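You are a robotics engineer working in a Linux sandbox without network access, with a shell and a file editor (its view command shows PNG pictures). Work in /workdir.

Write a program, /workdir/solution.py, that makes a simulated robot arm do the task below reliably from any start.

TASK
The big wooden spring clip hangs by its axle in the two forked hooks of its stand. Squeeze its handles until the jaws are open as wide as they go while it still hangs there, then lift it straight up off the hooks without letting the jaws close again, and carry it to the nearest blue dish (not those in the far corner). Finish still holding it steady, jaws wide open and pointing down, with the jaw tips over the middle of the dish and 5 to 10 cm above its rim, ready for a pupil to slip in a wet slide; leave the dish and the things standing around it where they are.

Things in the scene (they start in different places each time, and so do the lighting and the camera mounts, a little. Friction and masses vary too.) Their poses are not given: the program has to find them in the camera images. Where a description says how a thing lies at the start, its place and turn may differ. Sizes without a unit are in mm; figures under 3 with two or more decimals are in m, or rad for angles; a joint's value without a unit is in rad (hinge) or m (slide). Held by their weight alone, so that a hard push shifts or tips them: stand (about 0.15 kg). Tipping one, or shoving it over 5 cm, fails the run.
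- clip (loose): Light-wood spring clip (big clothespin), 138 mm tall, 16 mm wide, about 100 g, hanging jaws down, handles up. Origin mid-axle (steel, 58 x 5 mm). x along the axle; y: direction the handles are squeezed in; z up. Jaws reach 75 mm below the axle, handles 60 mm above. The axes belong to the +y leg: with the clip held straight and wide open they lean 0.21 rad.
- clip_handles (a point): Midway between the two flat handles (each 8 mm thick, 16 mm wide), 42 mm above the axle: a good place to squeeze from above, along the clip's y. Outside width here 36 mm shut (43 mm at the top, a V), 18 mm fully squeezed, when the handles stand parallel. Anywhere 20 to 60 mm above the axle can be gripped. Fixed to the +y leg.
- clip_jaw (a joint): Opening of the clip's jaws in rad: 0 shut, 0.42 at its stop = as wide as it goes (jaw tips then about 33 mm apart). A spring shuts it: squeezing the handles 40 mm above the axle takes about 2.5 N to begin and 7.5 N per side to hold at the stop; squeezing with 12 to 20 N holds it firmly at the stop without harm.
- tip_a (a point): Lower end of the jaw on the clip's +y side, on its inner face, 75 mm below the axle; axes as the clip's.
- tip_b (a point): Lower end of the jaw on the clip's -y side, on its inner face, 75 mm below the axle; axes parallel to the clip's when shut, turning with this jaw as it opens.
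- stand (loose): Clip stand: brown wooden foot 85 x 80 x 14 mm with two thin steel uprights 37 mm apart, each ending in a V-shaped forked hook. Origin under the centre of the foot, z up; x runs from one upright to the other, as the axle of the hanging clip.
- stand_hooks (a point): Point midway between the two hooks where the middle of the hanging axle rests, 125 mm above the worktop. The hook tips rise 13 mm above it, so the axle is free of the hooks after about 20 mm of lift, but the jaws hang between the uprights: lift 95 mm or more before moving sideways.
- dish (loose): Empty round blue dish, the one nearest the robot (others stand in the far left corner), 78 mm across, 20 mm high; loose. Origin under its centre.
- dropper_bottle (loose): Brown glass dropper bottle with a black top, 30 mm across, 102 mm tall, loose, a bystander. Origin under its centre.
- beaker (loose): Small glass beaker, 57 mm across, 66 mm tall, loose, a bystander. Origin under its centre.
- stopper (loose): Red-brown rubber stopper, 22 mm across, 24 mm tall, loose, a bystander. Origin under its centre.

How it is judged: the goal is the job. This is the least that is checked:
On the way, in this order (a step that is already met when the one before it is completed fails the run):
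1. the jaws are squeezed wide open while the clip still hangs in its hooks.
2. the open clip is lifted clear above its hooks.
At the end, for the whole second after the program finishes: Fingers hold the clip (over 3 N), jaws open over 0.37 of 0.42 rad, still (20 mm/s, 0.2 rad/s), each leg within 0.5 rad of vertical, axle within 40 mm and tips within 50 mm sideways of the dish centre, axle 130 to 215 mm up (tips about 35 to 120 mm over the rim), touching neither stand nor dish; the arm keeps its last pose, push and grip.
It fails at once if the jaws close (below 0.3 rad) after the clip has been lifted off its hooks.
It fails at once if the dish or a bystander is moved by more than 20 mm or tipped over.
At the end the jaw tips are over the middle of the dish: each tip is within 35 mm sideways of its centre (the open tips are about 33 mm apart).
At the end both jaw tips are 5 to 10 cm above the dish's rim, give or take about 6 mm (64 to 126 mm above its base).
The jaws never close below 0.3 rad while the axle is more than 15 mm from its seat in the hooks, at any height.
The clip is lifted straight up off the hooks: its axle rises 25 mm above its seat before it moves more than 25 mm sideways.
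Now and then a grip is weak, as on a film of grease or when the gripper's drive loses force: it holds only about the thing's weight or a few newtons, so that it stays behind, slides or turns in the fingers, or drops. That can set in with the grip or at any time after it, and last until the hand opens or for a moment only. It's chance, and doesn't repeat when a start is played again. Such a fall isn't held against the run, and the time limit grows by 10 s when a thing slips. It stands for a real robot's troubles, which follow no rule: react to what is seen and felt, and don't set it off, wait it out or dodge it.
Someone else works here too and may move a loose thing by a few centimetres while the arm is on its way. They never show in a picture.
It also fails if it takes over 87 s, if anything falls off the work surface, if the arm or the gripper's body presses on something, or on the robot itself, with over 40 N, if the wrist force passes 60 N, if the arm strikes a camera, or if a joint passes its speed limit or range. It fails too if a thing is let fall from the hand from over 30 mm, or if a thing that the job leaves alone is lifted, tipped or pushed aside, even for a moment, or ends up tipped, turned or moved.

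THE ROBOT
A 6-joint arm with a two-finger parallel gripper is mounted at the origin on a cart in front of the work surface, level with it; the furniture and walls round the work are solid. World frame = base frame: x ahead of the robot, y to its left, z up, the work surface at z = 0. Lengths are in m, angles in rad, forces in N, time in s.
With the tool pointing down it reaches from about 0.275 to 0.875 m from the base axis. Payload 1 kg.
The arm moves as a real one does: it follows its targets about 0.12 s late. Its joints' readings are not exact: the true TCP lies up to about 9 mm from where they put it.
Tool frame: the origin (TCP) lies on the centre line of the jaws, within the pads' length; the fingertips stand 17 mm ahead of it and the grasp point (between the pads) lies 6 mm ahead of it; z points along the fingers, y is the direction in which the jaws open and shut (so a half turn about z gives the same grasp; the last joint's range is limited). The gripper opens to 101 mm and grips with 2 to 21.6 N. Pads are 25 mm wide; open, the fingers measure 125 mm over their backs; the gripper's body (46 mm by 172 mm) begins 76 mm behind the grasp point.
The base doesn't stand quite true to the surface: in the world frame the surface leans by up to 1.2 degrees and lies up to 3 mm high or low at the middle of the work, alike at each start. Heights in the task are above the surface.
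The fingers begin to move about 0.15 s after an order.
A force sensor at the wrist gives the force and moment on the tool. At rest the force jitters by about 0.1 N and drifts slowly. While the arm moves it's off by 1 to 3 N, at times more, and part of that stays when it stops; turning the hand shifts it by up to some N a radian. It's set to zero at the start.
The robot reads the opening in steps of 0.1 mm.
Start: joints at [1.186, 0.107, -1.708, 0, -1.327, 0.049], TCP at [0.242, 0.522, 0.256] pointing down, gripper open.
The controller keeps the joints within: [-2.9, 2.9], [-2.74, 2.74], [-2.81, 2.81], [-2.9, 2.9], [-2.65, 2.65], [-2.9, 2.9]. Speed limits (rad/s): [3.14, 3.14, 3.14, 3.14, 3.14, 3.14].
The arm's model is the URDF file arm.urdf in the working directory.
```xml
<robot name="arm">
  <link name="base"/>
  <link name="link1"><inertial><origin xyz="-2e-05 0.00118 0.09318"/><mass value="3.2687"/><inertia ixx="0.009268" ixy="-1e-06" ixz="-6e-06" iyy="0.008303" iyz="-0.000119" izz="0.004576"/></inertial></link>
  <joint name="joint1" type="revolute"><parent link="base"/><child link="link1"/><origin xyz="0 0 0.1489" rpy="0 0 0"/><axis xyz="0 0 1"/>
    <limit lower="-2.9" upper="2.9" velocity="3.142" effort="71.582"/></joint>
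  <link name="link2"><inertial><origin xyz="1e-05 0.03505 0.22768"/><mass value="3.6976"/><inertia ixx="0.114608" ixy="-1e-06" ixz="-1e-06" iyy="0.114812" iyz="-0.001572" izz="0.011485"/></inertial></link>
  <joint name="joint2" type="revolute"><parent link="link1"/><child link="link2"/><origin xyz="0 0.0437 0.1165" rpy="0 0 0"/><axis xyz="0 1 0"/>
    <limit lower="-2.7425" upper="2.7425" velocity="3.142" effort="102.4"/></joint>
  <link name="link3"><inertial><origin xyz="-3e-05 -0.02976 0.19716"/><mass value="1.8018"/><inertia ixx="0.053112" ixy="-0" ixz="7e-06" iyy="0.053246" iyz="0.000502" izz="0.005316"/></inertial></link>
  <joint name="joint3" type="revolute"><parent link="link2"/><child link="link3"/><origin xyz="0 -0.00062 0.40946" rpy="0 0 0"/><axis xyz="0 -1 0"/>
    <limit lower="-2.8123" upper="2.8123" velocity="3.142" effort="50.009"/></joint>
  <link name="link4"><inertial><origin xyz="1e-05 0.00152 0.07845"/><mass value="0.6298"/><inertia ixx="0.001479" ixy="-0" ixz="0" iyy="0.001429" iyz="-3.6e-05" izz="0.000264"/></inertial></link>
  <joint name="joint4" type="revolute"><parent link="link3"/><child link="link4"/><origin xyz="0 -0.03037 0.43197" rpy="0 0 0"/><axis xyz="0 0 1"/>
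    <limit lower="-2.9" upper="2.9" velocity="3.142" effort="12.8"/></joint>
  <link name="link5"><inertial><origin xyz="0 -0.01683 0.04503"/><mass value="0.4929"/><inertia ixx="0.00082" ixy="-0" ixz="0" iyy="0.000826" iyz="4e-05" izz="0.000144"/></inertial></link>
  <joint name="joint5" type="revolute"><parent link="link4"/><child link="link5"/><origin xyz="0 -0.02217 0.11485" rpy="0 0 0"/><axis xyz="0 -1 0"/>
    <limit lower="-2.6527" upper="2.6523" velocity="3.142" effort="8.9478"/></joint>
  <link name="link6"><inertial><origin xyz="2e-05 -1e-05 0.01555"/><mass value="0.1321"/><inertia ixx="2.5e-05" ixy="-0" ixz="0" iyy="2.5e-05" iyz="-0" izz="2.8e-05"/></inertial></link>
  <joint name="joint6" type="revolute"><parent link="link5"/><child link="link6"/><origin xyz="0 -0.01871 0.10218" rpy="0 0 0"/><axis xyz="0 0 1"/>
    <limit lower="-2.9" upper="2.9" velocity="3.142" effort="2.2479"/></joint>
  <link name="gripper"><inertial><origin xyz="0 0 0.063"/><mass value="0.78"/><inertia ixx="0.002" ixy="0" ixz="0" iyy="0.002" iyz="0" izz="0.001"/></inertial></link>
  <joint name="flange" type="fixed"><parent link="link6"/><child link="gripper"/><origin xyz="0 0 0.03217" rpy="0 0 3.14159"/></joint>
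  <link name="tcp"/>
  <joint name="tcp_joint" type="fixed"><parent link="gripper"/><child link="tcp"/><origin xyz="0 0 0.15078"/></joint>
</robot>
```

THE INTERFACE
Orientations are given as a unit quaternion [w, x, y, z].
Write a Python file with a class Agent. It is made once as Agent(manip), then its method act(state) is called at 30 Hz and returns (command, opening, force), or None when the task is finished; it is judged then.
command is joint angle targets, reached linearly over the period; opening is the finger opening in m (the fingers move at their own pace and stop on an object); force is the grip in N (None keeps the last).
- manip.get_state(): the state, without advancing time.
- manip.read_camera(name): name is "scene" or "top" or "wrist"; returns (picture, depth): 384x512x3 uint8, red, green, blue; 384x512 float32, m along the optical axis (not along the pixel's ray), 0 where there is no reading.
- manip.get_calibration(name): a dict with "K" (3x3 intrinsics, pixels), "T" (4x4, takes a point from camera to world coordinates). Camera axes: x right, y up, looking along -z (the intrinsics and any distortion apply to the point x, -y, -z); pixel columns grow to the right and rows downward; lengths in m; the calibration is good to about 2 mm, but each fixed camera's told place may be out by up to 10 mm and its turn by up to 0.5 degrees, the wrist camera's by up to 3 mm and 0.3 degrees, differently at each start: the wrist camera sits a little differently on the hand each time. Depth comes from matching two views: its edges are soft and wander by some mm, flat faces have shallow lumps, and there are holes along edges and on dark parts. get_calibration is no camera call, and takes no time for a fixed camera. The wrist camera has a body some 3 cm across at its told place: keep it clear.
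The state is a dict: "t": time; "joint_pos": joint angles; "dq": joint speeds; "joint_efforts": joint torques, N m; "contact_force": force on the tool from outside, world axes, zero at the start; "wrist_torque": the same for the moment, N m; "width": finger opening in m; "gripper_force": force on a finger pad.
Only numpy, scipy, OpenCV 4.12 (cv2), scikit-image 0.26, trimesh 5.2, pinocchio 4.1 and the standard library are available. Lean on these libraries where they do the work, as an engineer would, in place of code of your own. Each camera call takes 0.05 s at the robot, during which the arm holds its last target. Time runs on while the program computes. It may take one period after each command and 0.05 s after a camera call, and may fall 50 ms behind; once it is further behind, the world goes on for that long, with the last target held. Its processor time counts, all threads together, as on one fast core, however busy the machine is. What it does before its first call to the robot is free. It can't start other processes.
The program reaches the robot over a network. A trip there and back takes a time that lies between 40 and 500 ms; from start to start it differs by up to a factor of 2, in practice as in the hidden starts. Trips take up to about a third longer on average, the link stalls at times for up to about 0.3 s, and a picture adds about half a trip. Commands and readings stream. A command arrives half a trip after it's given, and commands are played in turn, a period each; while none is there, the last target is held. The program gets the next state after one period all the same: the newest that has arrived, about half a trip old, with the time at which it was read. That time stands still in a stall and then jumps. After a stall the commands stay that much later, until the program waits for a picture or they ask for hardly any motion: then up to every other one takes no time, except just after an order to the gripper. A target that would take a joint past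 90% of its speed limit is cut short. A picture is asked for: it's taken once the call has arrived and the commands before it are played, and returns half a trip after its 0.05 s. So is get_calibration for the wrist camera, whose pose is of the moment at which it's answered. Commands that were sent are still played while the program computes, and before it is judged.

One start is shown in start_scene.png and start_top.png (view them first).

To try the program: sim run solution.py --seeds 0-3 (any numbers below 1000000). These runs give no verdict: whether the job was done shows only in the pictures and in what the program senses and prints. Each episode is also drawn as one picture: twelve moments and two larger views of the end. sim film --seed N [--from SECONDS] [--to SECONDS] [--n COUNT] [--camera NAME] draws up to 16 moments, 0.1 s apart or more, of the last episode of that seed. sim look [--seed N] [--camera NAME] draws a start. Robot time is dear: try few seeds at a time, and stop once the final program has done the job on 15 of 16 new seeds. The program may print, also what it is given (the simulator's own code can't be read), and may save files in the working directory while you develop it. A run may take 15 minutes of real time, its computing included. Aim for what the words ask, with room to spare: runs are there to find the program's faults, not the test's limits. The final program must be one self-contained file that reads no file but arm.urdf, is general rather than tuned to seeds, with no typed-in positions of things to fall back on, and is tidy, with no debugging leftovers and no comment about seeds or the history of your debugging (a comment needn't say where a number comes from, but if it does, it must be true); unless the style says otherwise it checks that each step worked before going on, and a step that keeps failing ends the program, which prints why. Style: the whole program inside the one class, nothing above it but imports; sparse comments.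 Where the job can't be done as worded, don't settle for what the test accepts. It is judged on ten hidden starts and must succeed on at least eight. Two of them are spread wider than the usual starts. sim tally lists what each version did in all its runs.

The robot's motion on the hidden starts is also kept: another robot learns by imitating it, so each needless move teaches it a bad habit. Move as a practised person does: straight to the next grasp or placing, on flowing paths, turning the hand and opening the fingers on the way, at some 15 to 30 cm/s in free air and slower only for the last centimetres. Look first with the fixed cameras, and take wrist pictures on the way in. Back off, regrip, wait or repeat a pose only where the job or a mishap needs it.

View /workdir/start_scene.png

View /workdir/start_top.png

```bash
cd /workdir; ls -la; sim --help; sim run --help; sim look --help; sim film --help; nproc; cat arm.urdf | wc
```

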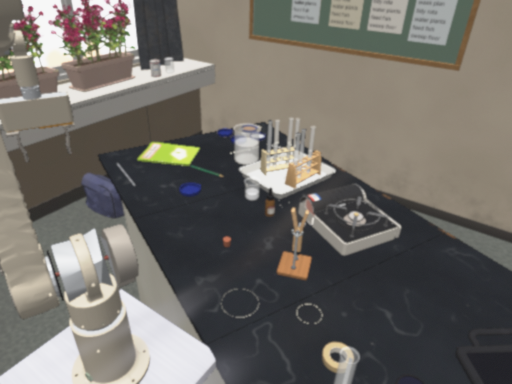

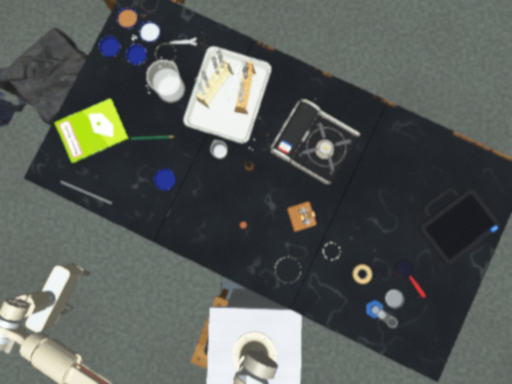

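```text
total 500
drwxr-xr-x  3 agent agent   4096 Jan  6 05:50 .
drwxr-xr-x 23 root  root    4096 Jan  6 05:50 ..
-rw-r--r--  1 agent agent   3043 Jan  1  1970 arm.urdf
drwxr-xr-x  2 agent agent   4096 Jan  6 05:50 pics
-rw-r--r--  1 agent agent 229944 Jan  1  1970 start_scene.png
-rw-r--r--  1 agent agent 259238 Jan  1  1970 start_top.png
usage: sim [-h] {run,look,film,tally} ...

positional arguments:
  {run,look,film,tally}

options:
  -h, --help            show this help message and exit
usage: sim run [-h] [--seeds SEEDS] [--film] program

positional arguments:
  program

options:
  -h, --help     show this help message and exit
  --seeds SEEDS
  --film
usage: sim look [-h] [--seed SEED] [--camera CAMERA]

options:
  -h, --help       show this help message and exit
  --seed SEED
  --camera CAMERA
usage: sim film [-h] [--seed SEED] [--from START] [--to STOP] [--n N]
                [--camera CAMERA]

options:
  -h, --help       show this help message and exit
  --seed SEED
  --from START
  --to STOP
  --n N
  --camera CAMERA
4
     24     224    3043
```

```bash
cd /workdir; mkdir -p d; cat > probe.py <<'E'
import numpy as np, pickle, time, os
class Agent:
    def __init__(s, m):
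        s.m=m; s.n=0
    def act(s, st):
        d={'st':st}
        print(st)
        for c in ['scene','top','wrist']:
            d[c]=s.m.read_camera(c)+(s.m.get_calibration(c),)
            print(c, s.m.get_state()['t'], d[c][2])
        pickle.dump(d,open('d/p%d.pkl'%len([f for f in os.listdir('d') if f.startswith('p')]),'wb'))
        return None
E
sim run probe.py --seeds 0; ls d pics; sim look --seed 1; sim look --seed 2 --camera top
```

```text
seed 0: ran (3.66 s)
  peaks (forces smoothed over 0.04 s; joint_speed as a share of its limit): {'wrist_N': 0.34, 'joint_speed': 0.0}
  printed:
    {'t': 0.0, 'joint_pos': array([ 1.18602048,  0.10649913, -1.72178541,  0.00265385, -1.32707414,
            0.04898038]), 'dq': array([ 0.00228011,  0.00299564, -0.00662156,  0.00195679, -0.00268326,
           -0.00037295]), 'joint_efforts': array([-2.52220215e-01, -1.72655410e+01,  1.34996227e+01, -6.19548497e-01,
           -1.13369162e-01,  1.44462479e-03]), 'contact_force': array([0., 0., 0.]), 'wrist_torque': array([-5.88790292e-05, -8.28446752e-04,  5.01136056e-04]), 'gripper_force': 0.0, 'width': 0.10069700000000001}
    scene 0.425 {'K': array([[382.51989654,   0.        , 250.11179107],
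           [  0.        , 382.51989654, 194.20467111],
           [  0.        ,   0.        ,   1.        ]]), 'T': array([[ 0.53506797,  0.46137486, -0.70769733, -0.2345292 ],
           [-0.84339809,  0.24333378, -0.47902853, -0.5189626 ],
           [-0.04880506,  0.8531834 ,  0.51932278,  0.68090928],
           [ 0.        ,  0.        ,  0.        ,  1.        ]])}
    top 1.0417 {'K': array([[406.00027594,   0.        , 252.39305299],
           [  0.        , 406.00027594, 188.78868251],
           [  0.        ,   0.        ,   1.        ]]), 'T': array([[-1.98181309e-04,  9.98793976e-01, -4.90974045e-02,
             4.95137812e-01],
           [-9.99877298e-01, -9.66961685e-04, -1.56350121e-02,
             1.32758015e-02],
           [-1.56636312e-02,  4.90882816e-02,  9.98671613e-01,
             1.43352728e+00],
           [ 0.00000000e+00,  0.00000000e+00,  0.00000000e+00,
             1.00000000e+00]])}
    wrist 2.1333 {'K': array([[283.81555527,   0.        , 257.33778152],
           [  0.        , 283.81555527, 182.00132535],
           [  0.        ,   0.        ,   1.        ]]), 'T': array([[ 0.90703768,  0.4031045 ,  0.12161173,  0.27835423],
           [-0.42104421,  0.86981192,  0.25719446,  0.57900173],
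           [-0.00210309, -0.28448898,  0.958677  ,  0.37772385],
           [ 0.        ,  0.        ,  0.        ,  1.        ]])}
1 run
d:
p0.pkl

pics:
picture: /workdir/pics/look_1.png
picture: /workdir/pics/look_2.png
```

```bash
cd /workdir; cat > v.py <<'E'
import pickle,numpy as np,cv2,sys
def cloud(im,d,c):
    K,T=c['K'],c['T'];v,u=np.mgrid[:384,:512]
    p=np.stack([(u-K[0,2])/K[0,0]*d,-(v-K[1,2])/K[1,1]*d,-d],-1)
    return p@T[:3,:3].T+T[:3,3]
def show(im,d,c,box=None,sc=2):
    P=cloud(im,d,c);h=cv2.applyColorMap(np.clip((P[...,2]+.02)/.22*255,0,255).astype('u1'),cv2.COLORMAP_TURBO);h[d==0]=0
    a=im[...,::-1]
    if box: x,y,w,hh=box;a=a[y:y+hh,x:x+w];h=h[y:y+hh,x:x+w]
    return cv2.resize(np.hstack([a,h]),None,fx=sc,fy=sc,interpolation=cv2.INTER_NEAREST)
if __name__=='__main__':
    d=pickle.load(open('d/p0.pkl','rb'))
    cv2.imwrite('a.png',np.vstack([show(*d[c],sc=1.5) for c in['scene','top','wrist']]))
    cv2.imwrite('b.png',np.vstack([show(*d['scene'],(240,180,110,110),6),show(*d['top'],(275,190,55,55),12)]))
E
python v.py
```

View /workdir/a.png

View /workdir/b.png

View /workdir/pics/look_1.png

View /workdir/pics/look_2.png

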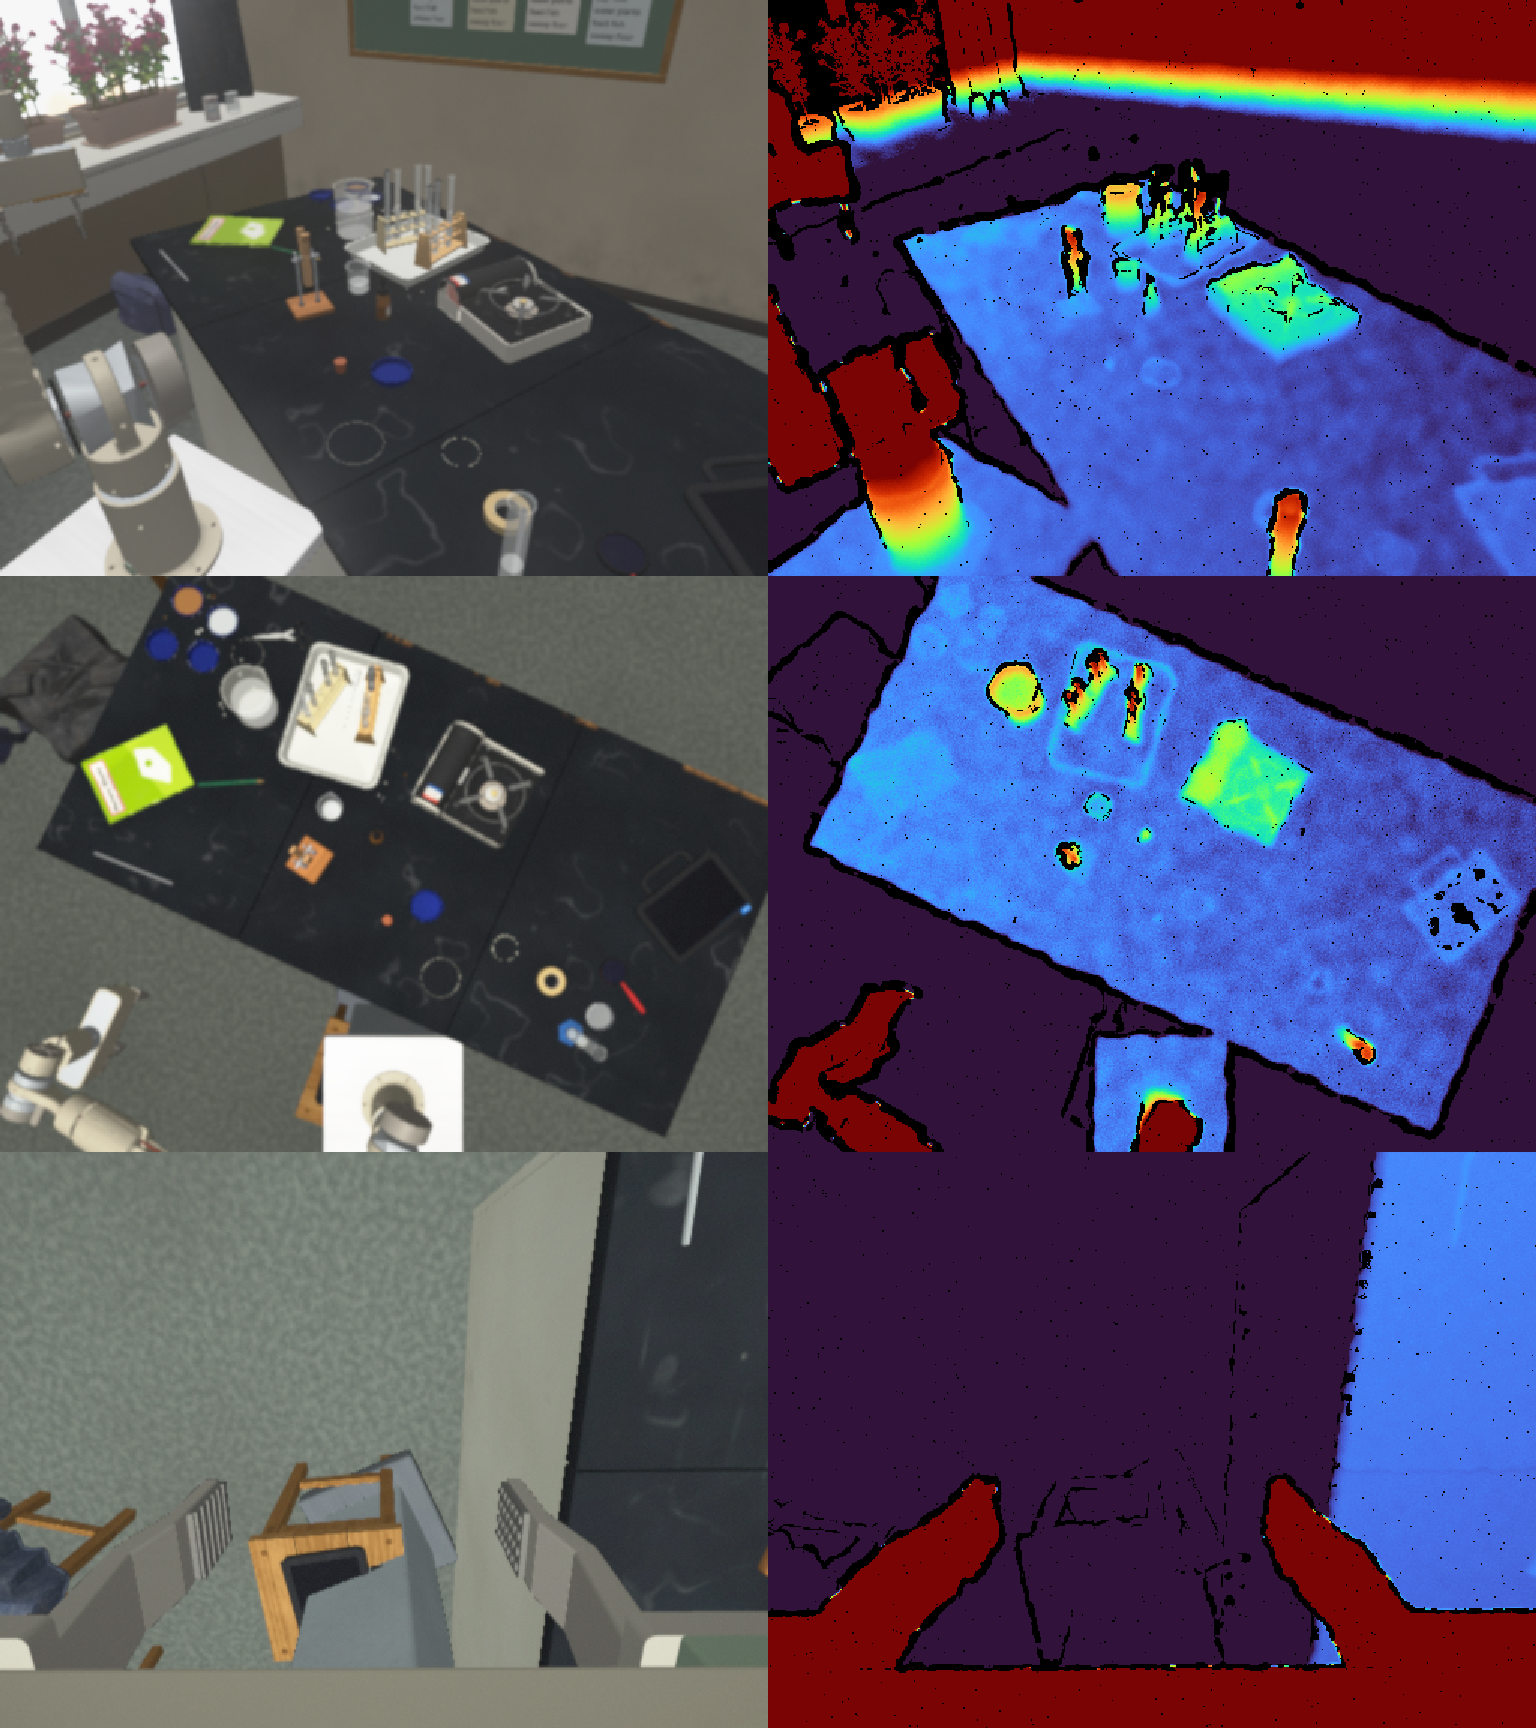

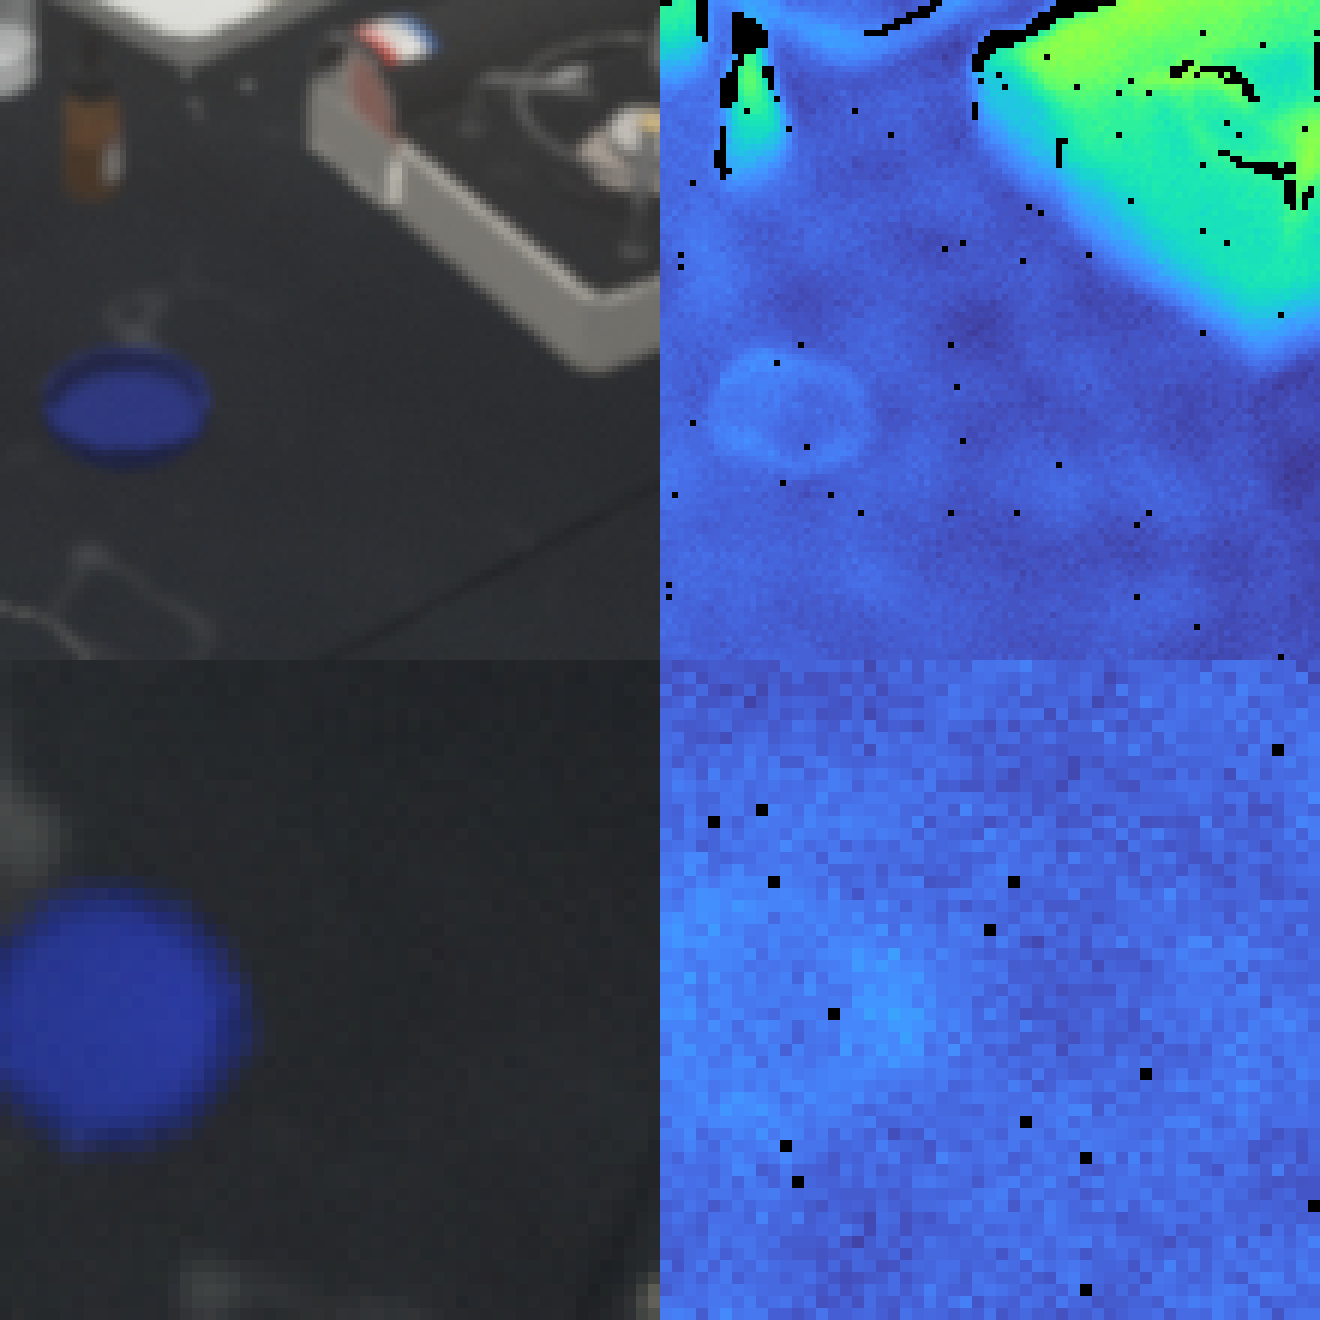

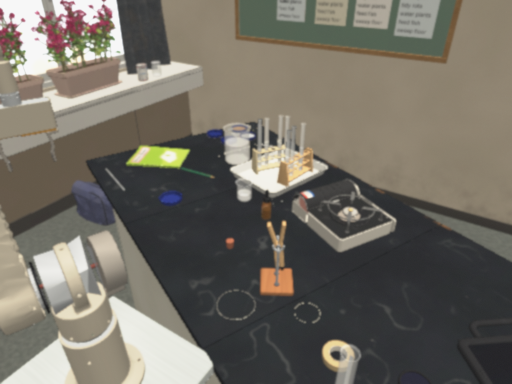

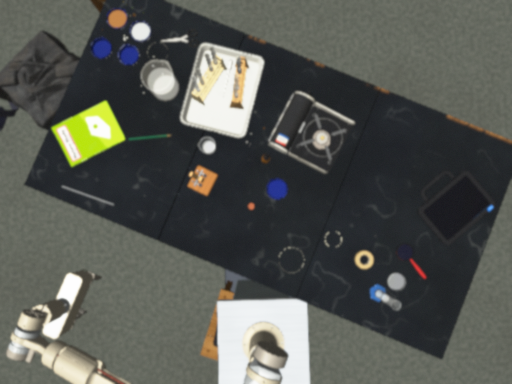

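```bash
cd /workdir; for s in $(seq 3 18); do sim look --seed $s --camera top >/dev/null; cp pics/look_$s.png d/top_$s.png; done; python -c "
import cv2,numpy as np
ims=[cv2.resize(cv2.imread(f'd/top_{s}.png')[90:320,110:400],None,fx=1.6,fy=1.6,interpolation=cv2.INTER_CUBIC) for s in range(3,19)]
cv2.imwrite('a.png',np.vstack([np.hstack(ims[i:i+4]) for i in range(0,16,4)]))
import pickle,v
d=pickle.load(open('d/p0.pkl','rb'))
cv2.imwrite('b.png',np.vstack([v.show(*d['scene'],(170,140,80,80),8),v.show(*d['top'],(185,168,40,40),16)]))
"; sim tally
```

View /workdir/a.png

View /workdir/b.png

```text
version 1, probe.py: 1 runs, on seeds 0; peak wrist force 0 N, highest fall 0 mm, largest shift of a thing to be left alone 0 mm
The program as it stands hasn't run.
```

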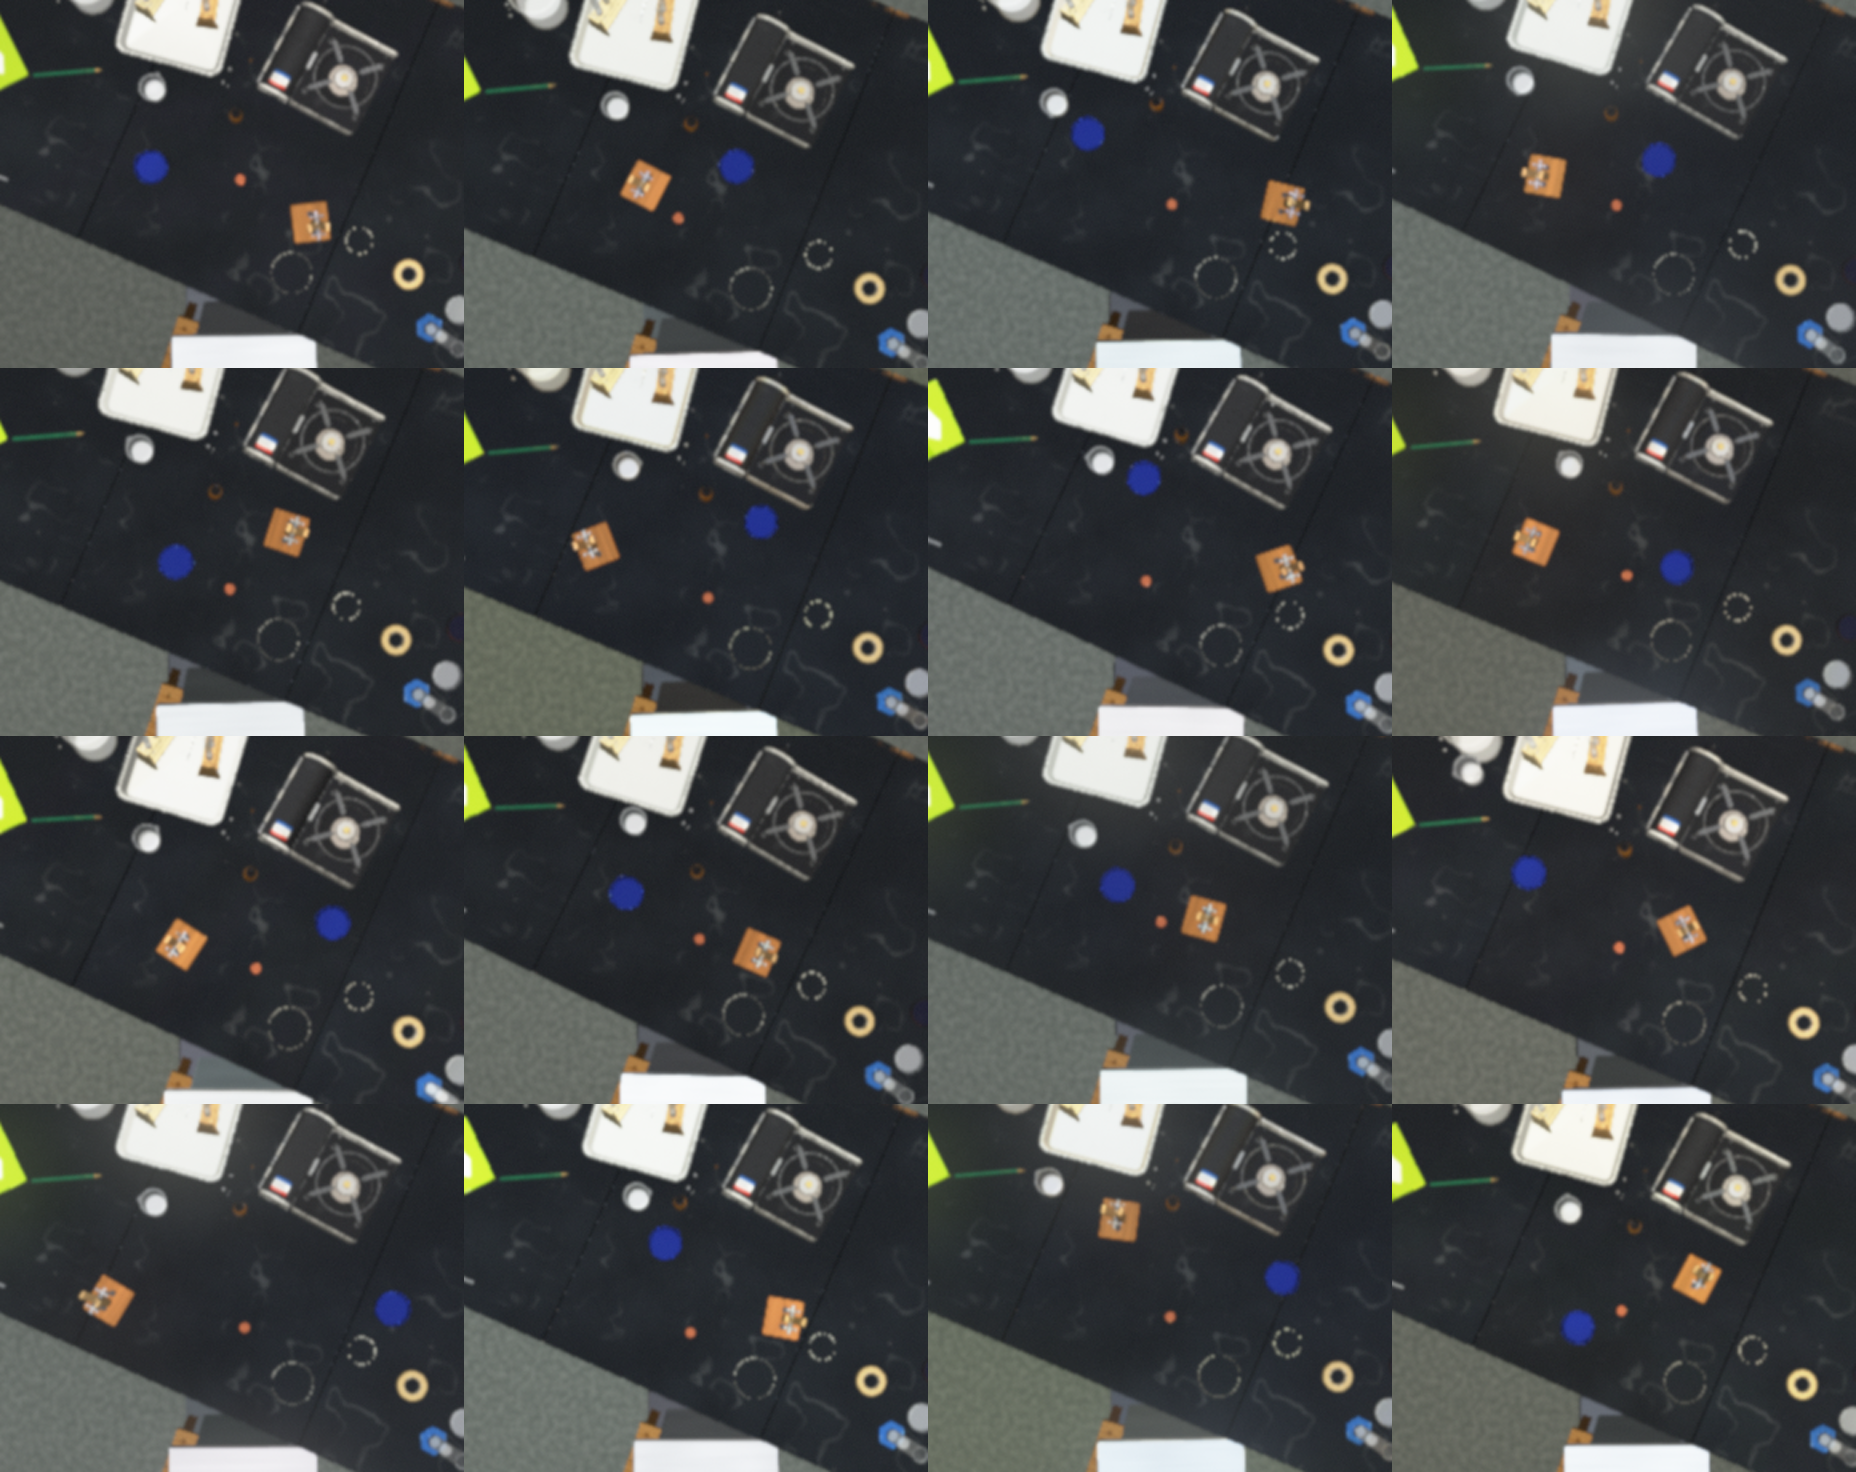

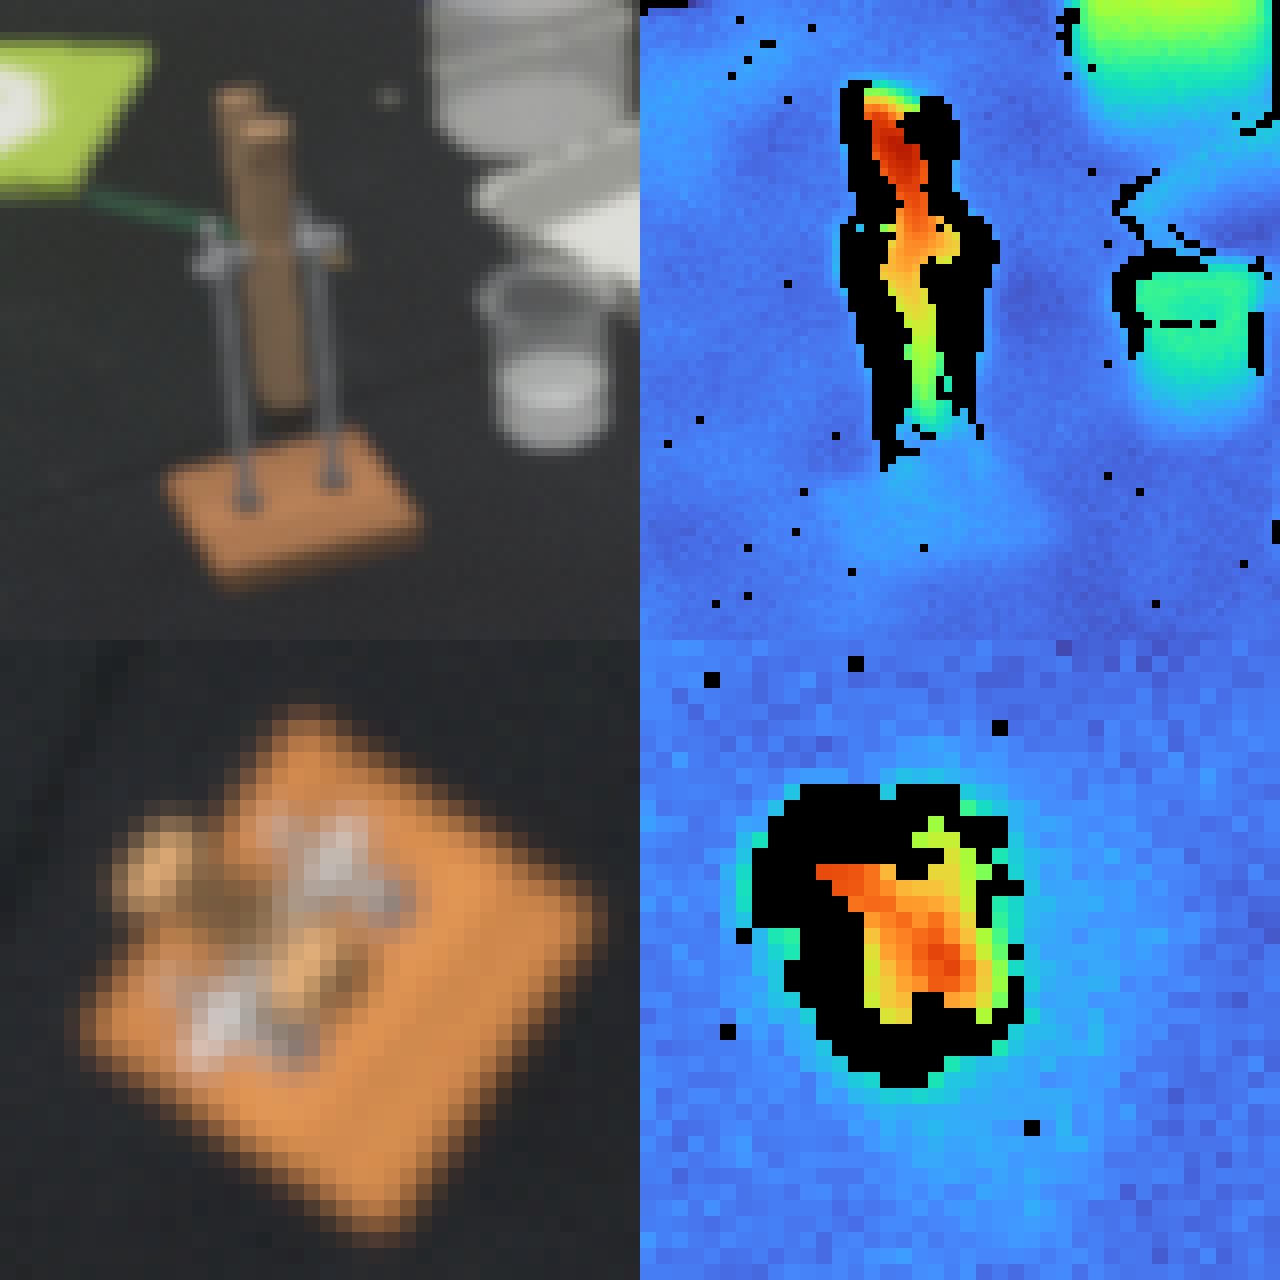

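```bash
cd /workdir; cat > t1.py <<'E'
import pickle,numpy as np,cv2,v,pinocchio as pin
np.set_printoptions(precision=4,suppress=True)
d=pickle.load(open('d/p0.pkl','rb'))
m=pin.buildModelFromUrdf('arm.urdf');D=m.createData();f=m.getFrameId('tcp')
for q in [d['st']['joint_pos'],np.array([1.186, 0.107, -1.708, 0, -1.327, 0.049])]:
    pin.framesForwardKinematics(m,D,q);T=D.oMf[f].homogeneous;print(T);print(np.linalg.inv(T)@d['wrist'][2]['T'])
for c in ['top','scene']:
    P=v.cloud(*d[c]);ok=(d[c][1]>0)&(abs(P[...,2])<.02)&(P[...,0]>.3)&(P[...,0]<.7)&(abs(P[...,1])<.4)
    p=P[ok];print(np.linalg.lstsq(np.c_[p[:,:2],np.ones(len(p))],p[:,2],rcond=None)[0])
for s in range(3,19):
    h=cv2.cvtColor(cv2.imread(f'd/top_{s}.png'),cv2.COLOR_BGR2HSV)[130:280,140:380].reshape(-1,3)
    o=h[(h[:,0]<25)&(h[:,1]>110)&(h[:,2]>110)];b=h[(abs(h[:,0].astype(int)-115)<10)&(h[:,1]>120)&(h[:,2]>70)]
    print(s,np.percentile(o,[10,50,90],axis=0).T.ravel(),np.median(b,0))
E
python t1.py
```

```text
[[ 0.4208  0.9071 -0.0076  0.2388]
 [ 0.907  -0.4209 -0.0118  0.5165]
 [-0.0139 -0.0019 -0.9999  0.2481]
 [ 0.      0.      0.      1.    ]]
[[-0.0002  0.9625  0.2712  0.0715]
 [ 1.      0.0001  0.0003  0.0094]
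 [ 0.0002  0.2712 -0.9625 -0.1307]
 [ 0.      0.      0.      1.    ]]
[[ 0.4203  0.9074 -0.0002  0.2417]
 [ 0.9074 -0.4203 -0.0004  0.5216]
 [-0.0004  0.     -1.      0.2552]
 [ 0.      0.      0.      1.    ]]
[[-0.0008  0.9588  0.2841  0.0674]
 [ 1.      0.0002  0.0023  0.0092]
 [ 0.0021  0.2841 -0.9588 -0.1226]
 [ 0.      0.      0.      1.    ]]
[-0.0014  0.0136  0.0106]
[-0.0099  0.0226  0.0114]
3 [  9.   14.   15.  119.  152.  157.  137.8 188.  201. ] [116. 186. 146.]
4 [  9.   14.   15.  123.5 152.  157.  139.5 197.  219. ] [116. 189. 139.]
5 [  9.   14.   15.  124.1 154.  159.  129.1 176.5 190. ] [116. 189. 144.]
6 [  9.   14.   15.  119.7 147.  153.  132.7 185.5 214. ] [116. 182. 138.]
7 [  9.  14.  15. 124. 155. 161. 136. 176. 189.] [116. 187. 141.]
8 [  9.  14.  14. 126. 153. 157. 131. 175. 188.] [116. 190. 141.]
9 [  9.   14.   15.  122.5 157.  162.  133.5 184.  197. ] [116. 188. 145.]
10 [  9.6  13.   15.  123.  151.  156.  140.6 197.  217. ] [116. 185. 140.]
11 [  9.  14.  15. 124. 153. 160. 136. 204. 226.] [116. 186. 144.]
12 [  9.   14.   14.3 123.  154.  161.  133.  179.  195. ] [116. 187. 137.]
13 [ 10.  14.  15. 124. 152. 159. 133. 178. 198.] [116. 181. 135.]
14 [  9.   14.   15.  124.  152.  158.  134.  196.5 210. ] [116. 184. 146.]
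15 [  9.  14.  14. 121. 151. 155. 135. 189. 208.] [116. 185. 142.]
16 [  9.6  14.   15.  121.  151.  158.  138.  205.5 225. ] [116. 188. 148.]
17 [  9.2  14.   16.  120.  142.  147.  131.4 173.  186. ] [116. 187. 140.]
18 [  9.  15.  16. 126. 156. 163. 135. 207. 223.] [116. 185. 148.]
```

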